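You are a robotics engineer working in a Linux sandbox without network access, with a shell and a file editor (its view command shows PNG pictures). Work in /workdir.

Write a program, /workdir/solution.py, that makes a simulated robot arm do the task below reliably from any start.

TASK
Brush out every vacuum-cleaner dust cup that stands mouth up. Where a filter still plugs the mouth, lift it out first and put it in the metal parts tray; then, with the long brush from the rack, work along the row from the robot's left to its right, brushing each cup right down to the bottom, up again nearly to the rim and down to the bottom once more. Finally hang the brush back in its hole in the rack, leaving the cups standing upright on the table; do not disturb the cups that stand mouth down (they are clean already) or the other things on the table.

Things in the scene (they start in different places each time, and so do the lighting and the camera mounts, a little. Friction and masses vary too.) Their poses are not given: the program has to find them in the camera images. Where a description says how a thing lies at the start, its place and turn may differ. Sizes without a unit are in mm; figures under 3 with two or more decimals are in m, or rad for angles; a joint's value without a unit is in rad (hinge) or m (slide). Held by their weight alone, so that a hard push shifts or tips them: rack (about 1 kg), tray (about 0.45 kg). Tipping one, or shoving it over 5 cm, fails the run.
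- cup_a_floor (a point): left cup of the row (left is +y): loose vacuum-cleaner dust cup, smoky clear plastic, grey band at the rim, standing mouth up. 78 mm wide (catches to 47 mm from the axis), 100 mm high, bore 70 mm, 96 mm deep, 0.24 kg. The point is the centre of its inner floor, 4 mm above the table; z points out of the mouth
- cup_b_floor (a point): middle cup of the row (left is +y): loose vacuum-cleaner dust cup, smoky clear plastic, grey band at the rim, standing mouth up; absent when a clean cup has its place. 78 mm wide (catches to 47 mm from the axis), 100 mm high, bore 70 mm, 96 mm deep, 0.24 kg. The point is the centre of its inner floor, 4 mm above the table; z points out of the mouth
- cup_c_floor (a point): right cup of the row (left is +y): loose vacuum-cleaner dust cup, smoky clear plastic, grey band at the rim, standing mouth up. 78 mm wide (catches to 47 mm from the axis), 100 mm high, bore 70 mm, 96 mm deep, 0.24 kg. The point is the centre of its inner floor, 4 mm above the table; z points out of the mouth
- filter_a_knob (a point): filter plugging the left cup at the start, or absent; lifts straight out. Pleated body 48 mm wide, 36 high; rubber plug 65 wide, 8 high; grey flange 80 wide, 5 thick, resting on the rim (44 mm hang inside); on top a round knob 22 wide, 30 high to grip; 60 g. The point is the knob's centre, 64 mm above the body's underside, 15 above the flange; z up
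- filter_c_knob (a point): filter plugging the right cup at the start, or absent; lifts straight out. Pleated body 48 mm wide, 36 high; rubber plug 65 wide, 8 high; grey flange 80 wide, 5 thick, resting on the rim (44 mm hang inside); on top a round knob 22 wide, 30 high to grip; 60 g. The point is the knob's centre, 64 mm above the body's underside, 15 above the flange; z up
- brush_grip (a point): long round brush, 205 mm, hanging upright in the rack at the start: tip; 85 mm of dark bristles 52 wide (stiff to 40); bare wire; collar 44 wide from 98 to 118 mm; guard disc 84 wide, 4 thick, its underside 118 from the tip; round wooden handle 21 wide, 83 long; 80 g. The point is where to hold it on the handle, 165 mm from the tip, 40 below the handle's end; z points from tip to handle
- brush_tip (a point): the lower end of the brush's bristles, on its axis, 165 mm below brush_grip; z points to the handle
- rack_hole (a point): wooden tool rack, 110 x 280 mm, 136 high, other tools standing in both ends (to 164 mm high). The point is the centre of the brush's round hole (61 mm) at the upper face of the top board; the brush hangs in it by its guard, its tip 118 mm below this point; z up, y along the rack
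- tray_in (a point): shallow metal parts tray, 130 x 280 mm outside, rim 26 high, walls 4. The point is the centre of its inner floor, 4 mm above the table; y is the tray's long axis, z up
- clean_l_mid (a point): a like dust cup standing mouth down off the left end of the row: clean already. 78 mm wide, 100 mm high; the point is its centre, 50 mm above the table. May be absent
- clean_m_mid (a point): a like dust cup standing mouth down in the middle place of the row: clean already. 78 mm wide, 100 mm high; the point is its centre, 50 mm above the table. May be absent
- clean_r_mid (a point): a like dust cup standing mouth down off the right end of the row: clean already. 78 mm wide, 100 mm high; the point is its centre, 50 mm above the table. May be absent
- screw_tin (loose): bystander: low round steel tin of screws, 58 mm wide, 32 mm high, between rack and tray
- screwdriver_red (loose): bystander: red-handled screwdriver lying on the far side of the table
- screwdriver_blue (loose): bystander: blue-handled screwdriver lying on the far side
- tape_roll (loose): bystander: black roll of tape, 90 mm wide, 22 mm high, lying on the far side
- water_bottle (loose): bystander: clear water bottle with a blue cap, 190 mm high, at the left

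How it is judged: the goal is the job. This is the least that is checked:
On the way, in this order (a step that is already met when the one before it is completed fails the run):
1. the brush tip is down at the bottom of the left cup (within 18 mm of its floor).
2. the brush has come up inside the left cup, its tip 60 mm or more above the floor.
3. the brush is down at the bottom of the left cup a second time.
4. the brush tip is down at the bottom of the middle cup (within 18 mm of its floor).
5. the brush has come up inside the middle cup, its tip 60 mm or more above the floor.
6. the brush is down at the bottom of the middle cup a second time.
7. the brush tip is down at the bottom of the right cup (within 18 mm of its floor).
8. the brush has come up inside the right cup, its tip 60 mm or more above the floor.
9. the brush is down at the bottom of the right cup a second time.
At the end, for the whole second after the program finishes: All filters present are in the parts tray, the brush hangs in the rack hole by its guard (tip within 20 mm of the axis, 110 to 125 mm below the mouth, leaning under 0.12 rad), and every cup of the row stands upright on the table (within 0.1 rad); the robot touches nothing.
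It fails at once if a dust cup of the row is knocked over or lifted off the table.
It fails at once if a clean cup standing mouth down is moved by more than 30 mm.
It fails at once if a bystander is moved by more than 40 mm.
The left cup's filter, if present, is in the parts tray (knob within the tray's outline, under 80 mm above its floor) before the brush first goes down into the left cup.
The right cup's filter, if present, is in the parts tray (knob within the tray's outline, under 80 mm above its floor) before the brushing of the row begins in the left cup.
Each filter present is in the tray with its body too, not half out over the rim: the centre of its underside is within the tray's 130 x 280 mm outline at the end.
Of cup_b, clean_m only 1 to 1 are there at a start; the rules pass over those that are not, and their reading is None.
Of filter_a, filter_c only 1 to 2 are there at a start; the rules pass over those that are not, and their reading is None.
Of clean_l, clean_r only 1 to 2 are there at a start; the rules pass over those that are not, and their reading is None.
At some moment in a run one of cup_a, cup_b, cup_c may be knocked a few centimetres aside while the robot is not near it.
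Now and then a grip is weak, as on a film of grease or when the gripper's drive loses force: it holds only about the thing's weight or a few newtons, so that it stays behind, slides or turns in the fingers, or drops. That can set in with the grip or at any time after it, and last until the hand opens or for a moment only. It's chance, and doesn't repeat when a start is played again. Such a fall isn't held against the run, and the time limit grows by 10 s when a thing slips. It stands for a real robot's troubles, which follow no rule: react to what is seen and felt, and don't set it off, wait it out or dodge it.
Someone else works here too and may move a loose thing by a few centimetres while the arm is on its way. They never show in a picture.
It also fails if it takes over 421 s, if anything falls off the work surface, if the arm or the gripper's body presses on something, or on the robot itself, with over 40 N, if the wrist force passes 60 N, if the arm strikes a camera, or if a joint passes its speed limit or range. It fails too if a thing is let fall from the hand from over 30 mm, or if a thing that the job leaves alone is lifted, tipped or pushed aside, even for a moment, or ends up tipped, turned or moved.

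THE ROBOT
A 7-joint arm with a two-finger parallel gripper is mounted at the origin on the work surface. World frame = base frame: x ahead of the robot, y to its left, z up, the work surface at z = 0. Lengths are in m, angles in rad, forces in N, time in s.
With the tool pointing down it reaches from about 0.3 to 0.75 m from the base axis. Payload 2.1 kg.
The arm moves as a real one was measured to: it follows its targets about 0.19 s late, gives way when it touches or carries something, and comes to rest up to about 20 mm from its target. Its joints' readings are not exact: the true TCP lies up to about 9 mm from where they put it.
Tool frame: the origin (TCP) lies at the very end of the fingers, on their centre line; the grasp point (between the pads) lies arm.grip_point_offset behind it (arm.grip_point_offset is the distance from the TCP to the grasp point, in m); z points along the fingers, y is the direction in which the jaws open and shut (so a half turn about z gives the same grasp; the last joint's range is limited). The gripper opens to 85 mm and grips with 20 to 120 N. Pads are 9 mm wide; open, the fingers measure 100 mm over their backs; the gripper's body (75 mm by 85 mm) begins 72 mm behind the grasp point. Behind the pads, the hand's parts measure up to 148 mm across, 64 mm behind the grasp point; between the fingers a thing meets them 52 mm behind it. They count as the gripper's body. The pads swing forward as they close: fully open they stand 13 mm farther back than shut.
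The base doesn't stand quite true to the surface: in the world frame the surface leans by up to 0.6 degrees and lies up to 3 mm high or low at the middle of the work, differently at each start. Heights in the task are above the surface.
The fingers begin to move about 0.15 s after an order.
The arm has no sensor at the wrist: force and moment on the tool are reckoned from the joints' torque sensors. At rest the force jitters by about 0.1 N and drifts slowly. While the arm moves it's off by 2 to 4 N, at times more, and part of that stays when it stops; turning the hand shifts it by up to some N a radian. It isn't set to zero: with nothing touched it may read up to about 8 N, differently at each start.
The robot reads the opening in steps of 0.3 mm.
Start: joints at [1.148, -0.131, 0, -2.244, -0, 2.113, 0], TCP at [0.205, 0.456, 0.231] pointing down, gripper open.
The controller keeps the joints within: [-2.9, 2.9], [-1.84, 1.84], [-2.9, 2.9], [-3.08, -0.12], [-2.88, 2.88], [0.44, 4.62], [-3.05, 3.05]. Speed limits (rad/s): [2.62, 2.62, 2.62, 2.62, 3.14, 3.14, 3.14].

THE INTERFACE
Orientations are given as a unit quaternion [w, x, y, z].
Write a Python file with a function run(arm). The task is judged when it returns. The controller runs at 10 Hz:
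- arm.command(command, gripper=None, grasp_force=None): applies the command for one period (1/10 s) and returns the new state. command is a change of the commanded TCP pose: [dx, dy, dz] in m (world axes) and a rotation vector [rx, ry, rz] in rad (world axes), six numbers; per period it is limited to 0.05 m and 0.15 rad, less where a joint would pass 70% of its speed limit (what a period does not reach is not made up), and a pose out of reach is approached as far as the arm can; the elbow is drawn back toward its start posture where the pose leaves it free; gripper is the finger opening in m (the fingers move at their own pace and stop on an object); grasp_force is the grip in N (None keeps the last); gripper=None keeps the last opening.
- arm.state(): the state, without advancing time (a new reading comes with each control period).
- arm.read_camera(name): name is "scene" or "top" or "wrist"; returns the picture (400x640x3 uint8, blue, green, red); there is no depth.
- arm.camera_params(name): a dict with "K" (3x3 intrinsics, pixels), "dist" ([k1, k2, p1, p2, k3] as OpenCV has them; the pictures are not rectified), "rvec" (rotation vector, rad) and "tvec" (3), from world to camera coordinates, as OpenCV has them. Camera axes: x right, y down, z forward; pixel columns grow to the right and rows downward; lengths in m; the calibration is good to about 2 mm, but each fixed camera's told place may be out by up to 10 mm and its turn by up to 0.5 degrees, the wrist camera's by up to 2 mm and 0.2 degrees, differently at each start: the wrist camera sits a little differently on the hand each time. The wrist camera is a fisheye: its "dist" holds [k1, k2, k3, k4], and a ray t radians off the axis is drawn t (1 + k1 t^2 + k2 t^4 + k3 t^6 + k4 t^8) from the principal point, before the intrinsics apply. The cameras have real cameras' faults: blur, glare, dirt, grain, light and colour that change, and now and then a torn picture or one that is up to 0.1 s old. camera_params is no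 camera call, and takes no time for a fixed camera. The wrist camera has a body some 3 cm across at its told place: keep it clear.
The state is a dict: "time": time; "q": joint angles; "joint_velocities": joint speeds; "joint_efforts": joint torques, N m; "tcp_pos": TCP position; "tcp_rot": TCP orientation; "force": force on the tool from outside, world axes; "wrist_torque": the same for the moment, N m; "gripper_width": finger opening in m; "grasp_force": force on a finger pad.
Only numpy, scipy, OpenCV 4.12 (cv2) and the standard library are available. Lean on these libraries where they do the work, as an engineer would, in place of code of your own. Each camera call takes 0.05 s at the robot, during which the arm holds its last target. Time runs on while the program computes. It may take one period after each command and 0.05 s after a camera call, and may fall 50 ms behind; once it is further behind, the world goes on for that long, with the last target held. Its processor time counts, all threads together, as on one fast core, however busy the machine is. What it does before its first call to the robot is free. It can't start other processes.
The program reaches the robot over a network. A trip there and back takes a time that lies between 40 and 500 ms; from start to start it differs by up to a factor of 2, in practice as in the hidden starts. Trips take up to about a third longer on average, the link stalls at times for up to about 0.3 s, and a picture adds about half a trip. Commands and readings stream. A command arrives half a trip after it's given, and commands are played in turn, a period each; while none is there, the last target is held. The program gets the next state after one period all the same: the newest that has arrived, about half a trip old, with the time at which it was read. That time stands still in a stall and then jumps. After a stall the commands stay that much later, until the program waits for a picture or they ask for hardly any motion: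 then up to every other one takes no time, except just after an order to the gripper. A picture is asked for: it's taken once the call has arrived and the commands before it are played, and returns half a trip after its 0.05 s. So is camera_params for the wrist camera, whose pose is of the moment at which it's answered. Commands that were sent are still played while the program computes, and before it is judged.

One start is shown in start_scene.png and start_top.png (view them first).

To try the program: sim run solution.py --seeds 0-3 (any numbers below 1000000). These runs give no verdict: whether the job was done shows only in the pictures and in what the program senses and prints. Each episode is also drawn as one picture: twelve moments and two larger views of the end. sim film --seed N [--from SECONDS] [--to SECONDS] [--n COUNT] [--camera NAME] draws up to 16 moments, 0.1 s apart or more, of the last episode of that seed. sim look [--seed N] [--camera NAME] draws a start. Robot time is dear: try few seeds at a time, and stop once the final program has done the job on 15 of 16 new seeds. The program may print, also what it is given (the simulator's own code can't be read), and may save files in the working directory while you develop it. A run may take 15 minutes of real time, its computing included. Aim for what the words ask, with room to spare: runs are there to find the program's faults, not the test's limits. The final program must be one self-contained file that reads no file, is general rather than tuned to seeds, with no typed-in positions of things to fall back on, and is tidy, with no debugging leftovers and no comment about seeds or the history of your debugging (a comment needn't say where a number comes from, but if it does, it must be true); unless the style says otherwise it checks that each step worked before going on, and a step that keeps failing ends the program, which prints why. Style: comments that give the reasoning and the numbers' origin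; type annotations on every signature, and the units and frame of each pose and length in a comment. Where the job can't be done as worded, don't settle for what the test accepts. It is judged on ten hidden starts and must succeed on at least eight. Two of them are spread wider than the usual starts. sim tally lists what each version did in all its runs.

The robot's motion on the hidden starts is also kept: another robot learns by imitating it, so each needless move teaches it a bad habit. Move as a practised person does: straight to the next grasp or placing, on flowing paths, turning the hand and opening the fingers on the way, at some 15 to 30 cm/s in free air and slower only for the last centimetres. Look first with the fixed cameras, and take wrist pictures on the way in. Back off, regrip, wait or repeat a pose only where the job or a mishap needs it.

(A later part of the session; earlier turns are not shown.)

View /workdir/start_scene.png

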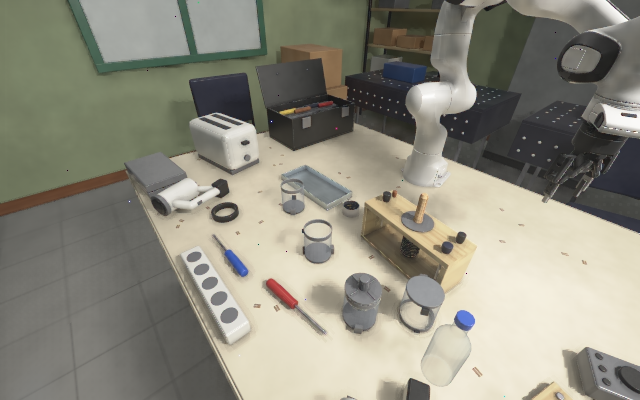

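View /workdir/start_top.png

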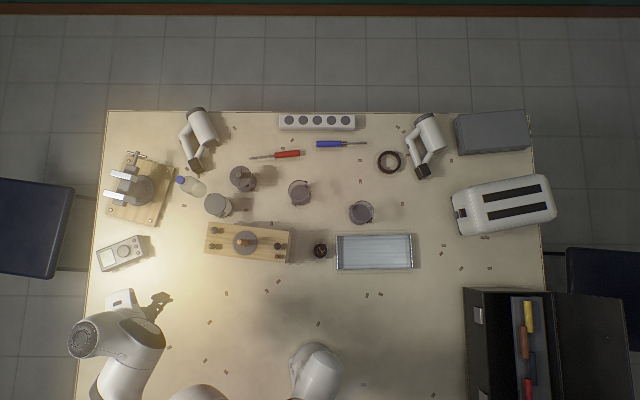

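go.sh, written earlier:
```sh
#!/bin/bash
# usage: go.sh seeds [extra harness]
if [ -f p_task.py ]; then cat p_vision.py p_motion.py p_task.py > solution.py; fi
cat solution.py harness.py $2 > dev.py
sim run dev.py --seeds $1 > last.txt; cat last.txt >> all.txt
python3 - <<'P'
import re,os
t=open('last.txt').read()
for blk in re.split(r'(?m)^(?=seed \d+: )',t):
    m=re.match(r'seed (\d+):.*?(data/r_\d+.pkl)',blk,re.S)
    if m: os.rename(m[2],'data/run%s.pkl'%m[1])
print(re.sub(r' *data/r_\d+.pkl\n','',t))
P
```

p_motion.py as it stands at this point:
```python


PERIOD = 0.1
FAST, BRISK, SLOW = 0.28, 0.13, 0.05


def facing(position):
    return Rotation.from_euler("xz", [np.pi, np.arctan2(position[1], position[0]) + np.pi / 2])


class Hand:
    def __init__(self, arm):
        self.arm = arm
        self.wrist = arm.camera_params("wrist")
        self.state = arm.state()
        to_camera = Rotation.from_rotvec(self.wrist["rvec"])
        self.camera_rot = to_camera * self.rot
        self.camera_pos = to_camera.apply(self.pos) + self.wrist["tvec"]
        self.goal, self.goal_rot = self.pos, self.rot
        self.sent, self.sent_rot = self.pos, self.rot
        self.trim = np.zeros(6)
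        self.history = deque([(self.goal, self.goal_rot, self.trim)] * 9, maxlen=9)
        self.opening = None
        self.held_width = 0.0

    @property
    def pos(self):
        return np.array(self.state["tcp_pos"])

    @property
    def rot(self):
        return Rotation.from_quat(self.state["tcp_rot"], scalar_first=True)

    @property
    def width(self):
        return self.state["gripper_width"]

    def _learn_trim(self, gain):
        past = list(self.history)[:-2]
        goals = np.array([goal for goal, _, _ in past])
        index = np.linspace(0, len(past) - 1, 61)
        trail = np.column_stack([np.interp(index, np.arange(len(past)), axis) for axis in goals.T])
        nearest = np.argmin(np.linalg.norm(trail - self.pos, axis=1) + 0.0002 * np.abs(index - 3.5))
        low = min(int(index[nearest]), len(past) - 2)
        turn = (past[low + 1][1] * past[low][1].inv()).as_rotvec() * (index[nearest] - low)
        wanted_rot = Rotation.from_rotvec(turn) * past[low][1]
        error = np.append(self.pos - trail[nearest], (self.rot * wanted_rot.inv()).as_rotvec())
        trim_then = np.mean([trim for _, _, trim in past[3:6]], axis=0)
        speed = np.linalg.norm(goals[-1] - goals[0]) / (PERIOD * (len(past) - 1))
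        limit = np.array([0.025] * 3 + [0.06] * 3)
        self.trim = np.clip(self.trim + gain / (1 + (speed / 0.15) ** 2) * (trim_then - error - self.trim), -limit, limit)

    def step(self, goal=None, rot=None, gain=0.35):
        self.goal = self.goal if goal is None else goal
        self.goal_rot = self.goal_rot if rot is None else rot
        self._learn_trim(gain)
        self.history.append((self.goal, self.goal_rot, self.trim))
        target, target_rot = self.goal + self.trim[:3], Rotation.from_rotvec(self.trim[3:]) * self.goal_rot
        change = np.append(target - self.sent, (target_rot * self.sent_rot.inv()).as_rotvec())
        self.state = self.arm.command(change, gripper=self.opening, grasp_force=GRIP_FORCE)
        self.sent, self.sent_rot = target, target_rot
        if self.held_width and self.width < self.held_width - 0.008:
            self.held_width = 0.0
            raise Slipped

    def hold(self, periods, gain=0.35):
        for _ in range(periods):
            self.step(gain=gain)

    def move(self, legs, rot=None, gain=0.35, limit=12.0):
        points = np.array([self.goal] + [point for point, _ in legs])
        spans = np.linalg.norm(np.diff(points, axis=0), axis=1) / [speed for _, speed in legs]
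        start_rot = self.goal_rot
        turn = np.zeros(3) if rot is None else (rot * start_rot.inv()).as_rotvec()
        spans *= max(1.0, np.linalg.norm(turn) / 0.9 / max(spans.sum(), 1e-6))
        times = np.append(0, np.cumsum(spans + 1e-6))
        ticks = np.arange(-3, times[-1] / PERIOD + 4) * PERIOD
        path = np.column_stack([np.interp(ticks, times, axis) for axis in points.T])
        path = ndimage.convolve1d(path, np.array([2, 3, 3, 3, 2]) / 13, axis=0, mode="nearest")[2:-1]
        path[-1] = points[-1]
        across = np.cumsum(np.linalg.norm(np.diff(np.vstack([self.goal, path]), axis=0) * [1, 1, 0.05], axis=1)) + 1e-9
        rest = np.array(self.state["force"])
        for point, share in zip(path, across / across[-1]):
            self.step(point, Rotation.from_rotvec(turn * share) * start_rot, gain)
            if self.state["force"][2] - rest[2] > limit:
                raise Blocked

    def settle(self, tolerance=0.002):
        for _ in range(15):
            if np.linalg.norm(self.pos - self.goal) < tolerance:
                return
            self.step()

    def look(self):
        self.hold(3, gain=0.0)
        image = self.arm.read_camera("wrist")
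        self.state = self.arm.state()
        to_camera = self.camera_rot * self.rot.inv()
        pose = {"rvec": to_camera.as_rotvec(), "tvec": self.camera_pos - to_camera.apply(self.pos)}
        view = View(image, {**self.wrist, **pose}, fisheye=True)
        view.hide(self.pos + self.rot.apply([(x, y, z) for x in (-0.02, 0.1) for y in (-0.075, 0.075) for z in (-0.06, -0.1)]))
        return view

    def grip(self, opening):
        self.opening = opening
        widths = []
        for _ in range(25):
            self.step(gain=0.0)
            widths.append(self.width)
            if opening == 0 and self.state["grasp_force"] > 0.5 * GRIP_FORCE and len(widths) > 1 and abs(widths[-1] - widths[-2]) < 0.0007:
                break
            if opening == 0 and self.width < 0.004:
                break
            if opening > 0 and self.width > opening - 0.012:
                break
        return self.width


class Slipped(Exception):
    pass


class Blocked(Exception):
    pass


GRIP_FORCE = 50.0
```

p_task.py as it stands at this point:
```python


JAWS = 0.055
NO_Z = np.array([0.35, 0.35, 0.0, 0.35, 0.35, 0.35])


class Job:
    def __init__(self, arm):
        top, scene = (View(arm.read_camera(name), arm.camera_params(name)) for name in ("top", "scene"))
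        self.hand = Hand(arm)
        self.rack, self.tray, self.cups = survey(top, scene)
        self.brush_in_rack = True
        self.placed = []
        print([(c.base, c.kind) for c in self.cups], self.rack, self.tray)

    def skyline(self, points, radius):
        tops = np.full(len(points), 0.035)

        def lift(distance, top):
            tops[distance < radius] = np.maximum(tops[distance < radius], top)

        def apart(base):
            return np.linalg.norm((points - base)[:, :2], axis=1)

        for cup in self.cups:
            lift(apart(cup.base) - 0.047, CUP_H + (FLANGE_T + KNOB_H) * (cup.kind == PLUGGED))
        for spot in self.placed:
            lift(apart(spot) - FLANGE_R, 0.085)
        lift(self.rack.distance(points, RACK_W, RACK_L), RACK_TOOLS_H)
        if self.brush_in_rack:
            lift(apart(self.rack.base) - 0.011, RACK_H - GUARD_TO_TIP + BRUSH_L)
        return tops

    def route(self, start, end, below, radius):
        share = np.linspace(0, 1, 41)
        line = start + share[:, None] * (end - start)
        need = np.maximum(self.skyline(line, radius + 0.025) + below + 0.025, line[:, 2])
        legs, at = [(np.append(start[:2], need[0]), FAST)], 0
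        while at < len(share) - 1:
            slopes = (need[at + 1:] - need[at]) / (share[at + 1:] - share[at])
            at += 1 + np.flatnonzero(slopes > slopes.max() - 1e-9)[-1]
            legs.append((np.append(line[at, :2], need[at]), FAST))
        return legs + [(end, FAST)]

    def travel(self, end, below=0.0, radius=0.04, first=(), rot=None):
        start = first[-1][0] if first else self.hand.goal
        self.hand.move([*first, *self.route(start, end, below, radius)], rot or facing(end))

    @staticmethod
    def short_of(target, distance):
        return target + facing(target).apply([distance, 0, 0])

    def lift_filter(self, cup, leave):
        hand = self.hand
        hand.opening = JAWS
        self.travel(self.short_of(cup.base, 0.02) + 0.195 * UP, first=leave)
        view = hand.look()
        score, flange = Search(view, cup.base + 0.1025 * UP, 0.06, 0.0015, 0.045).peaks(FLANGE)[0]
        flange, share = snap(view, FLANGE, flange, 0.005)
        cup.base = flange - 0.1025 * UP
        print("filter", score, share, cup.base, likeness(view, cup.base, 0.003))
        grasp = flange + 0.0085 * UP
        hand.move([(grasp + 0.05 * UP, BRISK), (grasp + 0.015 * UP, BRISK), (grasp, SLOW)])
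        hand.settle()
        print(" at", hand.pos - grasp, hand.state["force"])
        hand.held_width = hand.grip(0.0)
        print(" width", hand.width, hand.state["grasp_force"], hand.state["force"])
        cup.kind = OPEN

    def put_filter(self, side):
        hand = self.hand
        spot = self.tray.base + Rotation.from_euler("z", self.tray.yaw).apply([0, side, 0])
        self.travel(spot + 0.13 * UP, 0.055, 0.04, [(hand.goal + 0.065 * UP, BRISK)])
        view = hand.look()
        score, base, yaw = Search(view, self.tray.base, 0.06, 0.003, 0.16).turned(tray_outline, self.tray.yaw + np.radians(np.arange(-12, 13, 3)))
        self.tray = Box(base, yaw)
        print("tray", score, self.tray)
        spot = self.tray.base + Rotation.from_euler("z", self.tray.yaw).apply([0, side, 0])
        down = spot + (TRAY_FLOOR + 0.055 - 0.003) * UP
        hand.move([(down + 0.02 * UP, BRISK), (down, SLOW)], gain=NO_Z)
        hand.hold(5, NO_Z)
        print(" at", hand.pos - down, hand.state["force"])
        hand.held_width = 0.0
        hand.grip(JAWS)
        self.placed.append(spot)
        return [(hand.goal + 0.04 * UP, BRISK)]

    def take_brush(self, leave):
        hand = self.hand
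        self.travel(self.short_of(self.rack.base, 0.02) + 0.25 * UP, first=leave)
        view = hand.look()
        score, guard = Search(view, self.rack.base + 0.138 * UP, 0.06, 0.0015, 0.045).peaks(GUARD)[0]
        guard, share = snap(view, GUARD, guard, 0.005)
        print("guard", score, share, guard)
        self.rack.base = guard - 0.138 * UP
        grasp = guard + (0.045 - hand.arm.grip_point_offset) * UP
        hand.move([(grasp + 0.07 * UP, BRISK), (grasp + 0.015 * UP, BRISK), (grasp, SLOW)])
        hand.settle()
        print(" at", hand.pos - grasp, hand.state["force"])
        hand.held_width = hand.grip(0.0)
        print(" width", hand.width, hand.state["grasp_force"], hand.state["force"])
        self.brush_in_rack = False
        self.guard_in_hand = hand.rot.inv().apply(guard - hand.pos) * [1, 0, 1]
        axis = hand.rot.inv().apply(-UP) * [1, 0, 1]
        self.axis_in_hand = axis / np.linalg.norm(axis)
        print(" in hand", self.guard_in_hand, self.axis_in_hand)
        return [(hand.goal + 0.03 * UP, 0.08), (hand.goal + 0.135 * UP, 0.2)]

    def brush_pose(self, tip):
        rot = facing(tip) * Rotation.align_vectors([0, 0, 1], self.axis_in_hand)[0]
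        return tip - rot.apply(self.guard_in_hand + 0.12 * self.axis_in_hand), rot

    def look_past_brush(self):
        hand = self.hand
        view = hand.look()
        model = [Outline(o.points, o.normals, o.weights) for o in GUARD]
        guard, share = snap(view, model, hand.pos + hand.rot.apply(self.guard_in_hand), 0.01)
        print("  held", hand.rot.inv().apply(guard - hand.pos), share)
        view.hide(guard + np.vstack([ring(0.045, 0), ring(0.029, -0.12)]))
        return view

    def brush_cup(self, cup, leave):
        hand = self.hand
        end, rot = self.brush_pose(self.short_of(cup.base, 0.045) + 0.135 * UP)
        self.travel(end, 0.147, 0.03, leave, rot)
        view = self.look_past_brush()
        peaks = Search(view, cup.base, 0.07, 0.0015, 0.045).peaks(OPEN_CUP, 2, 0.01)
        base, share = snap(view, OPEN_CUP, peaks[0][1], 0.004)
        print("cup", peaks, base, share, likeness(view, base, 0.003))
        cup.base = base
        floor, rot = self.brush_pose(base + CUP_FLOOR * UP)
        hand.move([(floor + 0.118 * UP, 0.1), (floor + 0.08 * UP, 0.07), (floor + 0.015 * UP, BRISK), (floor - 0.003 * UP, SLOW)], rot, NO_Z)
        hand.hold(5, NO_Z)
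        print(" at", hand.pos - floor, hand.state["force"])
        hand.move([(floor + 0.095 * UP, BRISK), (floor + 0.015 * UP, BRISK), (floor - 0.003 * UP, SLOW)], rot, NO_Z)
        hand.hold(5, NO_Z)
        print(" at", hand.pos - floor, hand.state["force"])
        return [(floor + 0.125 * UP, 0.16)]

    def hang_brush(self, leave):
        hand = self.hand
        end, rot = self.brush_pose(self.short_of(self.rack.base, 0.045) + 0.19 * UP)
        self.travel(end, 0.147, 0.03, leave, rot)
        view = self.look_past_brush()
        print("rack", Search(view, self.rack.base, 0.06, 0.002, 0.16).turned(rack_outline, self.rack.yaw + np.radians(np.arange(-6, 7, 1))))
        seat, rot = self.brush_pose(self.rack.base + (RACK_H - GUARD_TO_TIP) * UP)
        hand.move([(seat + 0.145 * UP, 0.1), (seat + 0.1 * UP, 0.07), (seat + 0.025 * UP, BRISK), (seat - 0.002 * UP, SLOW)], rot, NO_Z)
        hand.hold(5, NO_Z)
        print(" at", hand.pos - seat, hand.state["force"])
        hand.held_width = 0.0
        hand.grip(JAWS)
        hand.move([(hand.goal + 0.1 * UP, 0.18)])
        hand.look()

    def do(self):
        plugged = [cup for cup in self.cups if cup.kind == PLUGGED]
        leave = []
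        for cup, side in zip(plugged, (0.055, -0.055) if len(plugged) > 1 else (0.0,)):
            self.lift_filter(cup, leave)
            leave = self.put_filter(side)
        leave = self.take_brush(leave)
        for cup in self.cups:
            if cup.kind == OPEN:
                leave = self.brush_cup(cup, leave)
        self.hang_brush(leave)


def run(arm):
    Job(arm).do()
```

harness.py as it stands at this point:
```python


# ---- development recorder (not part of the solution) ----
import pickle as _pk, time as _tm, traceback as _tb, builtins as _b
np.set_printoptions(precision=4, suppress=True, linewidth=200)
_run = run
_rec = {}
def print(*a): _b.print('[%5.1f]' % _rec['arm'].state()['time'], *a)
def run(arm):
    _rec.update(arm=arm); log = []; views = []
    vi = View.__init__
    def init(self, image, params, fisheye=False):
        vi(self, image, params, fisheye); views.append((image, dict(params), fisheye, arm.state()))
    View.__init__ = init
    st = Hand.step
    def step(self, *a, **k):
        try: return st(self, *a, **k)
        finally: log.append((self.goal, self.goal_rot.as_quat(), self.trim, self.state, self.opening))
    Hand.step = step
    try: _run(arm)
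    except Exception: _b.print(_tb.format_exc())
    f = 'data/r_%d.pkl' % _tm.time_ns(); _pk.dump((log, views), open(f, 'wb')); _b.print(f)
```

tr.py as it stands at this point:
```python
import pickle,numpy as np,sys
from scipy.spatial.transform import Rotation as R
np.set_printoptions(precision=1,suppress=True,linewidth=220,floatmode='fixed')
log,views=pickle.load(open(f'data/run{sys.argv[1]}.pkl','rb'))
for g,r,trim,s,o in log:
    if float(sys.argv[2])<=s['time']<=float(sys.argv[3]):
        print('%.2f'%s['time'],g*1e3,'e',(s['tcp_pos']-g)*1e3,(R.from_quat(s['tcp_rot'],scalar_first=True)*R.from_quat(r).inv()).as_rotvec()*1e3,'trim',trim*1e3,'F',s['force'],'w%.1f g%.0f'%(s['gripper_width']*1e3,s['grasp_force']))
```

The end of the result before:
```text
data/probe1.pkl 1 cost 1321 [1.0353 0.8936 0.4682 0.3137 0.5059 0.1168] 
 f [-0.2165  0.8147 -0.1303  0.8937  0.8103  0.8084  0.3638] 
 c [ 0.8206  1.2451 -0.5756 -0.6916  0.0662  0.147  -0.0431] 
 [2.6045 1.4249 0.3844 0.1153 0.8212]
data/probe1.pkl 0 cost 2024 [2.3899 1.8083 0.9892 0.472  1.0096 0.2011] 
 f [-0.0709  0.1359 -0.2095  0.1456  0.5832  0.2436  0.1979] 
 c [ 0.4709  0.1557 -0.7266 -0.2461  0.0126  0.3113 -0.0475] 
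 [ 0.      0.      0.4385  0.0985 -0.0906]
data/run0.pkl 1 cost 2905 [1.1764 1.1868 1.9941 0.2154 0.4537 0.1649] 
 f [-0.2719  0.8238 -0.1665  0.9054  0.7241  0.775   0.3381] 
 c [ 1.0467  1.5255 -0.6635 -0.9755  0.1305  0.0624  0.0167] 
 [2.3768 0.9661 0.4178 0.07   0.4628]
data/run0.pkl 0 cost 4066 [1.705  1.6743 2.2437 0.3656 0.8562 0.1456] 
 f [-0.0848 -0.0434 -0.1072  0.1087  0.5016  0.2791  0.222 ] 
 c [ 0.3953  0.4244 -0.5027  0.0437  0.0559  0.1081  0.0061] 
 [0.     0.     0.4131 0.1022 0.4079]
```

```bash
cd /workdir; python3 - <<'E'
s=open('p_motion.py').read()
s=s.replace('''class Hand:
''','''LINKS = ((0, 0.333, 0), (0, 0, -1), (0, 0.316, 1), (0.0825, 0, 1), (-0.0825, 0.384, -1), (0, 0, 1), (0.088, 0, 1))
TOOL_LENGTH = 0.2984
JOINT_STIFFNESS = np.diag([40.0, 30, 50, 25, 35, 25, 10])
TOOL_STIFFNESS = np.diag([250.0] * 3 + [6.0] * 3)
JOINT_FRICTION = np.array([0.7, 0.75, 0.7, 0.8, 0.7, 0.7, 0.3])
LEAD = 1.1


def kinematics(q):
    frame, axes, origins = np.eye(4), [], []
    for (a, d, twist), angle in zip(LINKS, q):
        link = np.eye(4)
        link[:3, :3] = Rotation.from_euler("XZ", [twist * np.pi / 2, angle]).as_matrix()
        link[:3, 3] = a * np.array([1, 0, 0]) + d * link[:3, 2]
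        frame = frame @ link
        axes.append(frame[:3, 2])
        origins.append(frame[:3, 3])
    tcp = frame[:3, 3] + TOOL_LENGTH * frame[:3, 2]
    return tcp, Rotation.from_matrix(frame[:3, :3]), np.hstack([np.cross(axes, tcp - np.array(origins)), axes]).T


class Hand:
''')
s=s.replace('''        self.opening = None
''','''        self.opening = None
        self.joints = np.array(self.state["q"])
        self.sliding = np.zeros(7)
''')
s=s.replace('''    def step(self, goal=None, rot=None, gain=0.35):
''','''    def _friction_lead(self):
        pos, rot, jacobian = kinematics(self.joints)
        inverse = jacobian.T @ np.linalg.inv(jacobian @ jacobian.T + 1e-4 * np.eye(6))
        change = inverse @ np.append(self.goal - pos, (self.goal_rot * rot.inv()).as_rotvec())
        change -= 0.07 * self.joints[2] * (np.eye(7) - inverse @ jacobian)[2]
        self.joints = self.joints + change
        self.sliding = np.clip(self.sliding + change / 0.003, -1, 1)
        stiffness = JOINT_STIFFNESS + jacobian.T @ TOOL_STIFFNESS @ jacobian
        return jacobian @ (LEAD * change + np.linalg.solve(stiffness, JOINT_FRICTION * self.sliding))

    def step(self, goal=None, rot=None, gain=0.15):
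''')
s=s.replace('''        target, target_rot = self.goal + self.trim[:3], Rotation.from_rotvec(self.trim[3:]) * self.goal_rot
''','''        offset = self.offset = self.trim + self._friction_lead()
        target, target_rot = self.goal + offset[:3], Rotation.from_rotvec(offset[3:]) * self.goal_rot
''').replace('gain=0.35','gain=0.15').replace('self.hold(3, gain=0.0)','self.hold(4, gain=0.0)')
s=s.replace('past = list(self.history)[:-2]','past = list(self.history)[:-1]')
s=s.replace("self.trim = np.zeros(6)","self.trim = np.array([0, 0, 0.003, 0, 0, 0])")
open('p_motion.py','w').write(s)
s=open('p_task.py').read()
s=s.replace('np.array([0.35, 0.35, 0.0, 0.35, 0.35, 0.35])','0.15 * np.array([1, 1, 0, 1, 1, 1])')
s=s.replace('(floor - 0.003 * UP, SLOW)','(floor - 0.016 * UP, 0.03)').replace('seat - 0.002','seat - 0.012').replace('0.055 - 0.003','0.055 - 0.008').replace('OPEN_CUP, peaks[0][1], 0.004)','OPEN_CUP, peaks[0][1] * [1, 1, 0], 0.0001)')
open('p_task.py','w').write(s)
s=open('harness.py').read()
s=s.replace("self.trim, self.state, self.opening","self.offset, self.state, self.trim")
open('harness.py','w').write(s)
s=open('tr.py').read()
s=s.replace("'trim',trim*1e3","'trim',o*1e3")
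open('tr.py','w').write(s)
E
./go.sh 0-1;python3 tr.py 0 3.5 9;python3 tr.py 0 22 31
```

```text
seed 0: ran (29.39 s, 0.44 s of it while the program computed)
  peaks (forces smoothed over 0.04 s; joint_speed as a share of its limit): {'wrist_N': 21.49, 'joint_speed': 0.46}
  printed:
    [  1.4] [(array([0.704, 0.129, 0.   ]), 0), (array([0.539, 0.021, 0.   ]), 0), (array([ 0.638, -0.201,  0.   ]), 1), (array([ 0.587, -0.387,  0.   ]), 2)] Box(base=array([0.41, 0.3 , 0.  ]), yaw=np.float64(-0.13962634015954636)) Box(base=array([ 0.445, -0.2  ,  0.   ]), yaw=np.float64(0.06981317007977318))
    [  5.5] filter 0.9372286796569824 0.859375 [ 0.6418 -0.2135  0.0079] [0.6004 0.8255 0.7653]
    [  8.0]  at [-0.0004  0.0005 -0.0015] [ 1.7471  3.2222 -4.6096]
    [  8.7]  width 0.019392 50.47222137451172 [ 0.3985  2.9521 -3.5462]
    [ 11.3] tray 0.5449835658073425 Box(base=array([ 0.448, -0.215,  0.   ]), yaw=np.float64(0.12217304763960307))
    [ 13.1]  at [ 0.0001 -0.0024  0.0158] [1.7188 2.147  6.0853]
    [ 17.4] guard 0.8679137229919434 1.0 [0.4116 0.2952 0.1464]
    [ 20.3]  at [-0.0023 -0.0013 -0.0034] [-1.1482  1.7198 -3.5873]
    [ 21.1]  width 0.019392 48.77318958635442 [-1.7186  1.4592 -3.3573]
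    [ 21.1]  in hand [-0.0001  0.      0.0256] [ 0.0009 -0.      1.    ]
    [ 24.7]   held [ 0.0025 -0.001   0.0232] 0.975
    [ 24.7] cup [(0.4716723561286926, array([0.704 , 0.1215, 0.    ])), (0.13545723259449005, array([0.7175, 0.138 , 0.    ]))] [0.703  0.12   0.0156] 0.6337209302325582 [0.4005 0.2884 0.2872]
    Traceback (most recent call last):
      File "/workdir/dev.py", line 619, in run
        try: _run(arm)
             ~~~~^^^^^
      File "/workdir/dev.py", line 599, in run
        Job(arm).do()
        ~~~~~~~~~~~^^
      File "/workdir/dev.py", line 594, in do
        leave = self.brush_cup(cup, leave)
      File "/workdir/dev.py", line 562, in brush_cup
        hand.move([(floor + 0.118 * UP, 0.1), (floor + 0.08 * UP, 0.07), (floor + 0.015 * UP, BRISK), (floor - 0.016 * UP, 0.03)], rot, NO_Z)
        ~~~~~~~~~^^^^^^^^^^^^^^^^^^^^^^^^^^^^^^^^^^^^^^^^^^^^^^^^^^^^^^^^^^^^^^^^^^^^^^^^^^^^^^^^^^^^^^^^^^^^^^^^^^^^^^^^^^^^^^^^^^^^^^^^^^^^
      File "/workdir/dev.py", line 389, in move
        raise Blocked
    program.Blocked
    
seed 1: ran (52.13 s, 0.44 s of it while the program computed)
  peaks (forces smoothed over 0.04 s; joint_speed as a share of its limit): {'wrist_N': 17.03, 'joint_speed': 0.38}; upsets: ['cup_c knocked at 40.0 s']
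  printed:
    [  1.4] [(array([0.692, 0.345, 0.   ]), 2), (array([0.68 , 0.105, 0.   ]), 1), (array([0.575, 0.051, 0.   ]), 2), (array([ 0.515, -0.12 ,  0.   ]), 1)] Box(base=array([ 0.39, -0.15,  0.  ]), yaw=np.float64(0.06981317007977318)) Box(base=array([0.54 , 0.315, 0.   ]), yaw=np.float64(0.0))
    [  4.8] filter 0.8444620966911316 0.859375 [0.7003 0.0878 0.0048] [0.3714 0.5188 0.4781]
    [  7.7]  at [-0.0004  0.0002 -0.003 ] [ 1.3786 -1.3979 -0.5822]
    [  8.4]  width 0.019392 50.117667987942696 [ 0.8802 -1.1247 -0.8254]
    [ 11.4] tray 0.7540234327316284 Box(base=array([0.564, 0.297, 0.   ]), yaw=np.float64(0.0))
    [ 13.3]  at [ 0.0007 -0.0008  0.0135] [ 1.9043 -1.5261  6.2548]
    [ 17.2] filter 0.8582780361175537 0.984375 [ 0.5375 -0.1412  0.0055] [0.4191 0.5709 0.5433]
    [ 20.1]  at [-0.0016  0.0022 -0.0049] [ 0.3795 -3.6014 -2.0173]
    [ 21.0]  width 0.019695 49.85550597310066 [ 0.6182 -3.724  -3.1196]
    [ 24.2] tray 0.4496081471443176 Box(base=array([0.558, 0.3  , 0.   ]), yaw=np.float64(0.0))
    [ 26.0]  at [-0.0019 -0.0003  0.0109] [ 1.3538 -0.7284  4.2254]
    [ 29.9] guard 0.8904926776885986 1.0 [ 0.4017 -0.1729  0.1428]
    [ 32.9]  at [-0.0007  0.0006 -0.0035] [-1.5749 -2.0228 -0.0099]
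    [ 33.7]  width 0.019392 48.79087765692702 [-0.9374 -3.0883 -1.5396]
    [ 33.7]  in hand [-0.0002  0.      0.0237] [-0.0003 -0.      1.    ]
    [ 37.6]   held [0.0038 0.0006 0.022 ] 1.0
    [ 37.6] cup [(0.42369544506073, array([0.7033, 0.0833, 0.0048])), (0.1408543884754181, array([0.7003, 0.0653, 0.0048]))] [0.7036 0.083  0.0134] 0.5266272189349113 [0.3236 0.2447 0.2565]
    [ 41.1]  at [-0.0063 -0.0012 -0.0099] [ 1.3953 -0.7911  3.8677]
    [ 44.6]  at [ 0.0005  0.0001 -0.01  ] [-0.9736 -2.3642  6.6408]
    [ 47.6]   held [0.0042 0.0006 0.0221] 1.0
    [ 47.6] cup [(0.35281693935394287, array([ 0.497 , -0.0932,  0.0055])), (0.1266399323940277, array([ 0.476 , -0.0707,  0.0055]))] [ 0.4976 -0.0913  0.    ] 0.35251798561151076 [0.3233 0.292  0.2321]
    Traceback (most recent call last):
      File "/workdir/dev.py", line 619, in run
        try: _run(arm)
             ~~~~^^^^^
      File "/workdir/dev.py", line 599, in run
        Job(arm).do()
        ~~~~~~~~~~~^^
      File "/workdir/dev.py", line 594, in do
        leave = self.brush_cup(cup, leave)
      File "/workdir/dev.py", line 562, in brush_cup
        hand.move([(floor + 0.118 * UP, 0.1), (floor + 0.08 * UP, 0.07), (floor + 0.015 * UP, BRISK), (floor - 0.016 * UP, 0.03)], rot, NO_Z)
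        ~~~~~~~~~^^^^^^^^^^^^^^^^^^^^^^^^^^^^^^^^^^^^^^^^^^^^^^^^^^^^^^^^^^^^^^^^^^^^^^^^^^^^^^^^^^^^^^^^^^^^^^^^^^^^^^^^^^^^^^^^^^^^^^^^^^^^
      File "/workdir/dev.py", line 389, in move
        raise Blocked
    program.Blocked
    
seed 0 drawn, picture: /workdir/pics/film_45_0.png
seed 1 drawn, picture: /workdir/pics/film_45_1.png
2 run

3.51 [506.4  17.9 205.6] e [-60.2  79.6   5.1] [ 11.1   1.4 -25.0] trim [-2.1 -1.1  3.0 -2.4 -1.7  3.3] F [ 1.5  4.1 -4.7] w55.1 g0
3.57 [522.3  -5.2 204.4] e [-67.3  88.9   5.7] [ 13.2   2.2 -29.5] trim [-2.0 -1.0  3.0 -2.7 -1.7  3.5] F [ 0.0  2.2 -3.6] w55.1 g0
3.71 [538.2 -28.2 203.2] e [-61.8  79.0   5.8] [ 18.1   2.1 -30.5] trim [-1.9 -0.9  3.0 -3.1 -1.8  3.7] F [ 1.6  2.3 -4.0] w55.1 g0
3.79 [554.0 -51.2 201.9] e [-65.2  83.0   6.4] [ 19.5   1.2 -32.2] trim [-1.7 -0.8  3.0 -3.7 -1.8  4.1] F [ 0.5  2.1 -3.9] w55.1 g0
3.89 [569.9 -74.3 200.7] e [-65.7  83.5   6.9] [ 20.2  -1.1 -32.7] trim [-1.6 -0.6  2.9 -4.3 -1.8  4.5] F [ 1.3  3.4 -3.6] w55.1 g0
4.00 [585.8 -97.3 199.5] e [-64.1  82.0   7.4] [ 18.3  -6.3 -32.9] trim [-1.4 -0.5  2.8 -4.9 -1.8  4.9] F [ 0.1  4.6 -3.7] w55.1 g0
4.11 [ 601.6 -120.4  198.3] e [-63.4  81.0   7.8] [ 14.7  -8.2 -32.9] trim [-1.2 -0.4  2.7 -5.5 -1.6  5.3] F [ 1.4  2.2 -3.4] w55.1 g0
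4.18 [ 616.7 -142.2  197.1] e [-67.3  86.3   8.6] [ 12.9  -7.8 -34.1] trim [-1.1 -0.3  2.6 -5.9 -1.3  5.6] F [ 0.1  3.2 -5.0] w55.1 g0
4.29 [ 628.9 -160.0  196.2] e [-62.9  79.3   9.1] [  9.6  -8.1 -31.8] trim [-0.9 -0.2  2.5 -6.3 -1.0  6.0] F [ 0.8  3.1 -4.3] w55.1 g0
4.40 [ 637.5 -172.4  195.5] e [-54.8  66.8   9.1] [  5.3  -8.3 -27.5] trim [-0.8 -0.1  2.4 -6.6 -0.8  6.4] F [ 0.3  2.6 -5.1] w55.1 g0
4.47 [ 642.4 -179.5  195.1] e [-49.4  59.0   8.9] [  3.0  -8.1 -24.8] trim [-0.6  0.0  2.2 -6.7 -0.5  6.8] F [ 1.4  2.9 -2.3] w55.1 g0
4.61 [ 644.0 -181.9  195.0] e [-29.5  30.5   7.2] [ -1.4  -6.6 -16.5] trim [-0.3  0.1  2.0 -6.8 -0.2  7.1] F [-1.3  3.7 -4.0] w55.1 g0
4.69 [ 644.0 -181.9  195.0] e [-18.6  14.6   5.1] [ -4.2  -4.4 -12.1] trim [-0.3  0.1  2.0 -6.8 -0.2  7.1] F [ 1.6  2.6 -2.8] w55.1 g0
4.81 [ 644.0 -181.9  195.0] e [-7.7 -1.2  0.9] [-7.6  0.2 -7.2] trim [-0.3  0.1  2.0 -6.8 -0.2  7.1] F [ 0.6  2.1 -3.7] w55.1 g0
4.91 [ 644.0 -181.9  195.0] e [-2.1 -7.2 -2.7] [-8.3  3.6 -4.4] trim [-0.3  0.1  2.0 -6.8 -0.2  7.1] F [ 0.8  2.0 -4.8] w55.1 g0
5.00 [ 644.0 -181.9  195.0] e [ 0.8 -6.4 -4.8] [-6.3  4.6 -0.6] trim [-0.3  0.1  2.0 -6.8 -0.2  7.1] F [-0.4  1.7 -5.4] w55.1 g0
5.56 [ 643.9 -183.5  193.7] e [ 3.0  1.9 -1.5] [-4.6  3.5 10.9] trim [-0.7 -0.0  2.5 -6.1 -0.8  5.6] F [ 0.7  1.9 -4.3] w55.1 g0
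5.66 [ 643.6 -187.3  190.5] e [3.3 5.5 1.9] [-4.2  3.0 10.5] trim [-1.1 -0.1  2.8 -5.6 -1.2  4.3] F [ 0.5  2.0 -4.5] w55.1 g0
5.72 [ 643.2 -193.5  185.5] e [ 3.7 11.7  7.0] [-4.0  3.0 10.6] trim [-1.4 -0.0  3.1 -5.1 -1.5  3.2] F [ 1.0  1.7 -4.4] w55.1 g0
5.85 [ 642.7 -200.6  177.8] e [ 4.1 19.0 14.3] [-4.0  3.6 11.0] trim [-1.7 -0.0  3.3 -4.8 -1.8  2.2] F [ 0.9  3.3 -4.7] w55.1 g0
5.96 [ 642.2 -207.2  167.9] e [ 4.2 23.4 23.3] [-4.3  3.9 11.2] trim [-1.9 -0.2  3.4 -4.5 -2.1  1.2] F [ 1.4  1.7 -3.7] w55.1 g0
6.05 [ 641.9 -211.4  157.1] e [ 3.6 23.1 31.8] [-4.8  3.7  8.0] trim [-2.1 -0.3  3.5 -4.1 -2.5  0.3] F [ 0.1  4.2 -3.6] w55.1 g0
6.13 [ 641.8 -213.3  146.5] e [ 2.8 18.7 37.6] [-4.9  3.2  5.1] trim [-2.3 -0.3  3.5 -3.6 -2.8 -0.3] F [ 0.3  2.2 -4.2] w55.1 g0
6.24 [ 641.8 -213.5  137.0] e [ 0.8  9.2 37.0] [-4.2  2.5  1.8] trim [-2.3 -0.3  3.4 -3.2 -3.0 -0.5] F [ 0.1  2.7 -4.8] w55.1 g0
6.32 [ 641.8 -213.5  129.3] e [-1.1  3.0 35.7] [-4.0  2.8 -0.3] trim [-2.3 -0.2  3.3 -2.9 -3.2 -0.4] F [ 0.3  3.3 -2.6] w55.1 g0
6.44 [ 641.8 -213.5  124.2] e [-3.3 -3.0 25.7] [-3.1  4.1 -2.9] trim [-2.1  0.0  3.3 -2.7 -3.4 -0.2] F [ 0.8  2.6 -4.0] w55.1 g0
6.55 [ 641.8 -213.5  121.3] e [-3.7 -3.4 16.3] [-1.7  4.0 -3.2] trim [-1.7  0.4  3.2 -2.5 -3.7  0.2] F [-0.3  2.3 -4.0] w55.1 g0
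6.66 [ 641.8 -213.5  119.5] e [-3.3 -1.0  7.4] [-0.5  4.0  0.5] trim [-1.4  0.7  3.3 -2.4 -4.0  0.5] F [ 1.5  4.4 -3.8] w55.1 g0
6.76 [ 641.8 -213.5  118.9] e [-3.0  1.2  0.7] [0.4 4.1 4.6] trim [-1.1  0.7  3.3 -2.5 -4.4  0.4] F [-1.1  3.6 -4.6] w55.1 g0
6.85 [ 641.8 -213.5  118.9] e [-2.8  2.3 -3.4] [1.3 4.1 7.0] trim [-0.9  0.5  3.3 -2.6 -4.7 -0.3] F [ 0.2  3.6 -5.6] w55.1 g0
6.96 [ 641.8 -213.5  118.9] e [-2.5  2.7 -5.0] [1.9 3.5 6.1] trim [-0.6  0.1  3.8 -2.8 -5.1 -1.2] F [-0.5  3.5 -3.4] w55.1 g0
7.06 [ 641.8 -213.5  118.9] e [-2.2  2.5 -5.3] [1.7 2.5 4.9] trim [-0.4 -0.2  4.4 -3.0 -5.4 -1.9] F [-0.6  3.3 -3.9] w55.1 g0
7.14 [ 641.8 -213.5  118.9] e [-2.0  2.4 -5.6] [1.6 2.1 4.3] trim [-0.3 -0.5  5.0 -3.2 -5.6 -2.3] F [-0.6  4.0 -3.3] w55.1 g0
7.24 [ 641.8 -213.5  118.9] e [-1.9  2.2 -6.0] [1.5 1.7 3.6] trim [-0.1 -0.7  5.6 -3.3 -5.7 -2.5] F [ 0.8  4.3 -4.3] w55.1 g0
7.36 [ 641.8 -213.5  118.9] e [-1.7  1.8 -6.4] [1.3 1.1 2.6] trim [ 0.1 -0.8  6.2 -3.4 -5.8 -2.8] F [ 0.5  3.0 -4.3] w55.1 g0
7.44 [ 641.8 -213.5  118.9] e [-1.7  1.5 -6.6] [1.1 0.7 1.9] trim [ 0.2 -1.0  6.8 -3.5 -5.9 -2.9] F [ 1.0  2.3 -4.8] w55.1 g0
7.53 [ 641.8 -213.5  118.9] e [-1.7  1.2 -6.5] [1.1 0.4 1.3] trim [ 0.4 -1.1  7.4 -3.6 -5.9 -3.0] F [ 2.0  2.8 -4.4] w55.1 g0
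7.66 [ 641.8 -213.5  118.9] e [-1.5  0.9 -5.5] [ 1.1 -0.9  0.7] trim [ 0.5 -1.2  8.0 -3.7 -5.9 -3.1] F [ 2.7  3.7 -4.9] w55.1 g0
7.74 [ 641.8 -213.5  118.9] e [-1.2  0.7 -4.4] [ 0.9 -2.3  0.5] trim [ 0.7 -1.2  8.5 -3.8 -5.7 -3.1] F [ 2.4  4.4 -5.4] w55.1 g0
7.85 [ 641.8 -213.5  118.9] e [-0.8  0.6 -2.9] [ 0.7 -4.5  0.2] trim [ 0.8 -1.3  8.8 -3.9 -5.4 -3.1] F [ 2.6  3.5 -4.3] w55.1 g0
7.95 [ 641.8 -213.5  118.9] e [-0.4  0.5 -1.5] [ 0.4 -6.4  0.1] trim [ 0.8 -1.3  8.9 -3.9 -4.8 -3.1] F [ 1.7  3.2 -4.6] w55.1 g0
8.06 [ 641.8 -213.5  118.9] e [-0.0  0.4 -0.2] [ 0.2 -8.1 -0.1] trim [ 0.8 -1.3  8.9 -3.9 -4.8 -3.1] F [ 2.5  3.4 -4.1] w55.1 g0
8.14 [ 641.8 -213.5  118.9] e [0.2 0.3 0.6] [-0.0 -9.1 -0.1] trim [ 0.8 -1.3  8.9 -3.9 -4.8 -3.1] F [ 1.9  3.9 -3.8] w55.1 g0
8.25 [ 641.8 -213.5  118.9] e [0.3 0.3 1.2] [-0.2 -9.9 -0.1] trim [ 0.8 -1.3  8.9 -3.9 -4.8 -3.1] F [ 1.0  2.6 -3.4] w55.1 g0
8.35 [ 641.8 -213.5  118.9] e [0.4 0.3 1.4] [ -0.4 -10.0  -0.1] trim [ 0.8 -1.3  8.9 -3.9 -4.8 -3.1] F [ 0.8  2.5 -2.8] w55.1 g0
8.46 [ 641.8 -213.5  118.9] e [0.4 0.4 1.4] [-0.3 -9.8 -0.0] trim [ 0.8 -1.3  8.9 -3.9 -4.8 -3.1] F [ 0.9  2.7 -3.1] w45.4 g0
8.56 [ 641.8 -213.5  118.9] e [0.3 0.4 1.3] [-0.2 -9.5 -0.0] trim [ 0.8 -1.3  8.9 -3.9 -4.8 -3.1] F [ 1.1  3.1 -2.9] w30.3 g0
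8.65 [ 641.8 -213.5  118.9] e [0.5 0.4 1.8] [ -0.5 -10.2   0.0] trim [ 0.8 -1.3  8.9 -3.9 -4.8 -3.1] F [ 1.2  2.5 -2.5] w19.4 g51
8.74 [ 641.8 -213.5  118.9] e [0.7 0.3 2.6] [ -0.5 -11.3  -0.0] trim [ 0.8 -1.3  8.9 -3.9 -4.8 -3.1] F [ 0.4  3.0 -3.5] w19.4 g50
8.86 [ 641.8 -213.5  120.9] e [0.7 0.4 0.4] [ -0.3 -11.0   0.1] trim [ 0.7 -1.4  8.5 -3.8 -3.1 -3.1] F [ 0.8  2.9 -3.7] w19.4 g50
8.95 [ 641.8 -213.5  125.9] e [ 0.6  0.5 -4.7] [ -0.2 -10.7   0.4] trim [ 0.6 -1.4  8.2 -3.8 -1.7 -3.1] F [ 0.0  2.6 -3.7] w19.4 g50
22.07 [411.6 295.2 288.9] e [  5.5   1.9 -70.3] [-3.6  1.5  3.4] trim [  2.8  -1.4   9.0  -3.9 -11.6  -6.3] F [-1.3  0.6 -4.4] w19.4 g49
22.15 [415.5 293.5 307.7] e [  2.0   3.1 -74.8] [-4.3  1.4  7.1] trim [  2.4  -1.5   9.0  -3.6 -11.8  -6.2] F [-1.9  1.7 -5.4] w19.4 g49
22.15 [425.3 289.3 321.9] e [ -7.9   7.3 -89.0] [-4.3  1.4 21.7] trim [  2.1  -1.5   9.0  -3.3 -11.8  -6.0] F [-1.9  1.7 -5.4] w19.4 g49
22.35 [441.1 282.6 331.6] e [-23.3  12.7 -57.0] [-4.3 -0.8 39.6] trim [  1.8  -1.6   9.0  -3.1 -11.9  -5.8] F [-2.5  2.0 -3.9] w19.4 g49
22.45 [462.8 273.3 335.8] e [-45.3  21.3 -38.6] [-3.6 -2.4 69.4] trim [  1.5  -1.5   9.0  -2.9 -11.8  -5.6] F [-1.9  1.6 -3.1] w19.4 g49
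22.57 [488.3 262.3 334.5] e [-70.6  32.0 -16.9] [  0.3  -9.3 105.4] trim [  1.3  -1.5   9.0  -2.7 -11.6  -5.4] F [-1.9 -0.2 -3.7] w19.4 g49
22.67 [513.6 251.5 331.4] e [-95.0  41.3  -4.0] [  0.7  -9.3 139.1] trim [  1.6  -1.7   8.9  -2.8 -11.0  -5.8] F [-2.6  0.7 -6.3] w19.4 g49
22.77 [538.8 240.7 326.6] e [-114.6   47.8    9.9] [  2.0  -6.9 163.0] trim [  2.0  -1.9   8.5  -2.9 -10.5  -6.4] F [-4.3  3.3 -2.9] w19.4 g49
22.87 [563.7 230.0 320.2] e [-126.0   52.0   24.2] [  5.3  -6.8 175.4] trim [  2.5  -2.0   7.9  -3.1 -10.1  -6.6] F [-3.8  3.8 -4.5] w19.4 g49
22.96 [588.5 219.4 312.8] e [-131.5   54.1   35.9] [  7.3  -9.6 180.8] trim [ 2.6 -2.0  7.3 -3.3 -9.9 -6.3] F [-3.1  0.3 -4.0] w19.4 g49
23.03 [613.3 208.7 305.3] e [-136.7   56.1   43.4] [  8.7 -11.8 187.8] trim [ 2.7 -1.9  6.7 -3.7 -9.6 -6.0] F [-3.4  0.7 -4.2] w19.4 g49
23.15 [638.1 198.1 297.9] e [-128.4   50.3   44.8] [  5.5 -10.8 176.0] trim [ 2.7 -1.8  6.3 -4.0 -9.2 -5.5] F [-2.9  2.7 -6.3] w19.4 g49
23.23 [660.4 188.6 291.2] e [-129.5   49.0   45.3] [  1.1  -8.8 177.8] trim [ 2.8 -1.7  6.0 -4.2 -8.9 -5.1] F [-3.2  2.5 -3.5] w19.4 g49
23.37 [677.5 181.2 286.1] e [-109.3   39.2   37.6] [  2.5  -3.8 144.1] trim [ 2.8 -1.5  5.8 -4.2 -8.6 -4.7] F [-2.6  2.3 -4.1] w19.4 g49
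23.44 [688.9 176.3 282.6] e [-101.9   35.9   34.0] [  4.0  -2.6 132.6] trim [ 2.8 -1.3  5.6 -4.2 -8.5 -4.3] F [-1.9  2.5 -4.5] w19.4 g49
23.56 [694.6 173.9 280.9] e [-79.3  25.9  25.4] [  4.9  -1.2 101.0] trim [ 2.9 -1.0  5.5 -4.4 -8.5 -3.9] F [-0.2  2.2 -5.5] w19.4 g49
23.65 [695.9 173.3 280.6] e [-58.8  16.9  18.6] [ 5.0  0.0 71.9] trim [ 3.0 -0.8  5.5 -4.5 -8.5 -3.4] F [-3.2  1.6 -2.8] w19.4 g49
23.77 [695.9 173.3 280.6] e [-32.5   5.2  10.2] [ 4.1  1.4 32.9] trim [ 3.0 -0.8  5.5 -4.5 -8.5 -3.4] F [-1.7  1.9 -5.2] w19.4 g49
23.83 [695.9 173.3 280.6] e [-19.4  -0.5   5.6] [ 3.2  2.2 15.2] trim [ 3.0 -0.8  5.5 -4.5 -8.5 -3.4] F [ 0.7  2.1 -6.3] w19.4 g49
23.93 [695.9 173.3 280.6] e [-4.3 -6.7 -0.7] [ 1.1  3.3 -3.7] trim [ 3.0 -0.8  5.5 -4.5 -8.5 -3.4] F [ 0.5  4.0 -5.3] w19.4 g49
24.06 [695.9 173.3 280.6] e [ 6.2 -9.7 -5.9] [ -2.2   3.2 -13.6] trim [ 3.0 -0.8  5.5 -4.5 -8.5 -3.4] F [ 0.2  0.7 -7.4] w19.4 g49
24.78 [696.1 171.8 280.6] e [ 7.3  2.9 -4.0] [ 2.1 -0.4  2.4] trim [ 2.0 -1.0  5.5 -4.9 -8.4 -3.4] F [-3.1  2.4 -3.7] w19.4 g49
24.90 [696.6 168.0 280.8] e [ 6.8  6.7 -4.2] [ 2.0 -0.5  7.3] trim [ 1.0 -1.1  5.5 -5.1 -8.4 -3.5] F [-3.1  2.2 -3.6] w19.4 g49
24.99 [697.4 161.9 281.1] e [ 6.0 12.7 -4.5] [ 2.0 -0.4 15.0] trim [ 0.2 -1.3  5.5 -5.4 -8.3 -3.5] F [-3.1  2.1 -3.7] w19.4 g49
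25.08 [698.5 153.6 281.5] e [ 4.9 21.1 -4.9] [ 1.8 -0.5 25.5] trim [-0.5 -1.4  5.5 -5.5 -8.3 -3.6] F [-3.1  2.7 -4.2] w19.4 g49
25.20 [699.9 143.7 282.0] e [ 3.7 30.0 -5.3] [-0.4 -1.0 35.9] trim [-1.2 -1.5  5.5 -5.7 -8.2 -3.6] F [-3.4  3.3 -5.3] w19.4 g49
25.25 [701.1 134.7 281.8] e [ 2.8 37.8 -4.9] [-1.4 -1.5 45.2] trim [-1.8 -1.6  5.5 -5.5 -8.1 -3.5] F [-2.2  1.7 -4.6] w19.4 g49
25.39 [702.0 127.7 280.1] e [ 1.9 36.1 -1.5] [-3.0 -1.0 42.9] trim [-2.5 -1.7  5.5 -5.2 -7.9 -3.3] F [ 1.4  2.1 -4.2] w19.4 g49
25.49 [702.6 123.1 276.6] e [ 0.8 30.1  3.8] [-2.7  0.7 34.4] trim [-3.0 -1.7  5.5 -4.9 -7.8 -3.0] F [-1.4  3.0 -2.3] w19.4 g49
25.59 [703.0 120.7 271.4] e [ 0.6 19.7 10.7] [-1.9  1.8 19.6] trim [-3.3 -1.7  5.5 -4.6 -8.0 -2.7] F [ 0.1  2.3 -4.5] w19.4 g49
25.68 [703.0 120.1 264.8] e [ 2.0  9.0 17.8] [-0.7 -1.4  4.8] trim [-3.4 -1.7  5.5 -4.5 -8.2 -2.2] F [-1.8  1.5 -2.9] w19.4 g49
25.74 [703.0 120.1 257.7] e [ 2.7  3.1 24.4] [-0.1 -3.1 -1.7] trim [-3.6 -1.7  5.5 -4.5 -8.0 -1.5] F [-0.9  3.1 -3.7] w19.4 g49
25.78 [703.0 120.1 249.5] e [ 3.0 -0.2 31.7] [ 0.1 -3.8 -4.9] trim [-3.9 -1.4  5.5 -4.6 -7.6 -0.5] F [-1.2  2.1 -2.2] w19.4 g49
25.99 [703.0 120.1 239.9] e [ 3.0 -5.3 30.3] [ 0.5 -4.5 -9.7] trim [-4.2 -1.0  5.5 -4.7 -7.2  0.4] F [-1.5  1.8 -1.1] w19.4 g49
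26.07 [703.0 120.1 229.0] e [ 2.6 -3.4 34.7] [ 1.1 -4.0 -5.9] trim [-4.5 -0.3  5.5 -4.7 -6.7  1.6] F [ 0.2  2.7 -4.4] w19.4 g49
26.16 [703.0 120.1 216.7] e [ 1.6 -1.6 41.2] [ 1.5 -1.8 -2.0] trim [-4.7 -0.1  5.5 -4.8 -6.4  2.1] F [-0.6  0.2 -6.3] w19.4 g49
26.27 [703.0 120.1 204.0] e [ 1.1 -0.3 49.0] [ 1.9 -1.2  0.9] trim [-4.8 -0.1  5.5 -5.0 -6.3  2.3] F [-1.6  2.4 -5.9] w19.4 g49
26.40 [703.0 120.1 193.0] e [ 1.2  0.1 53.1] [ 2.0 -3.0  2.4] trim [-4.8 -0.2  5.5 -5.2 -6.3  2.2] F [-3.0  1.6 -3.9] w19.4 g49
26.50 [703.0 120.1 184.3] e [ 0.7  0.3 53.0] [ 1.8 -2.9  3.5] trim [-4.9 -0.3  5.5 -5.3 -6.1  2.1] F [-2.8  2.5 -2.5] w19.4 g49
26.59 [703.0 120.1 177.9] e [-0.6  0.5 49.2] [ 1.4 -1.3  4.6] trim [-4.9 -0.3  5.5 -5.4 -5.9  2.0] F [-2.2  0.8 -4.2] w19.4 g49
26.70 [703.0 120.1 173.6] e [-2.1  1.0 39.4] [1.2 0.6 5.8] trim [-4.8 -0.3  5.5 -5.5 -5.8  1.9] F [-1.9  2.8 -4.1] w19.4 g49
26.80 [703.0 120.1 170.6] e [-2.9  1.2 28.4] [0.6 1.6 5.9] trim [-4.6 -0.4  5.5 -5.6 -5.9  1.6] F [-0.2  2.1 -3.3] w19.4 g49
26.90 [703.0 120.1 167.6] e [-3.7  1.3 18.3] [-0.6  3.1  5.9] trim [-4.3 -0.5  5.5 -5.6 -6.1  1.2] F [-1.3  1.8 -4.6] w19.4 g49
26.92 [703.0 120.1 164.6] e [-3.8  1.3 19.4] [-0.8  3.3  6.0] trim [-3.9 -0.6  5.5 -5.5 -6.5  0.8] F [-1.1  2.1 -5.7] w19.4 g49
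26.92 [703.0 120.1 161.6] e [-3.8  1.3 22.4] [-0.8  3.3  6.2] trim [-3.6 -0.7  5.5 -5.4 -6.8  0.3] F [-1.1  2.1 -5.7] w19.4 g49
27.18 [703.0 120.1 158.6] e [-5.3  1.4  8.0] [-2.6  5.0  6.0] trim [-3.2 -0.9  5.5 -5.3 -7.1 -0.1] F [ 0.2  3.2 -4.8] w19.4 g49
27.29 [703.0 120.1 155.6] e [-5.3  1.4  9.7] [-2.4  4.2  5.9] trim [-2.7 -1.0  5.5 -5.0 -7.7 -0.6] F [ 0.7  3.1 -5.5] w19.4 g49
27.40 [703.0 120.1 153.0] e [-5.1  1.3 11.4] [-1.9  2.8  5.5] trim [-2.1 -1.1  5.5 -4.7 -8.0 -1.1] F [ 1.0  3.2 -4.8] w19.4 g49
27.50 [703.0 120.1 151.1] e [-5.1  1.1 11.6] [-1.6  2.0  5.0] trim [-1.7 -1.2  5.5 -4.6 -8.2 -1.5] F [-0.3  3.7 -3.8] w19.4 g49
27.59 [703.0 120.1 149.8] e [-5.0  0.9 10.5] [-1.5  1.5  4.5] trim [-1.2 -1.3  5.5 -4.5 -8.3 -1.9] F [-1.5  3.7 -3.2] w19.4 g49
27.70 [703.0 120.1 149.2] e [-4.8  0.7  7.7] [-1.4  1.3  4.0] trim [-0.8 -1.4  5.5 -4.4 -8.4 -2.2] F [-5.1  1.9 15.2] w19.4 g52
```

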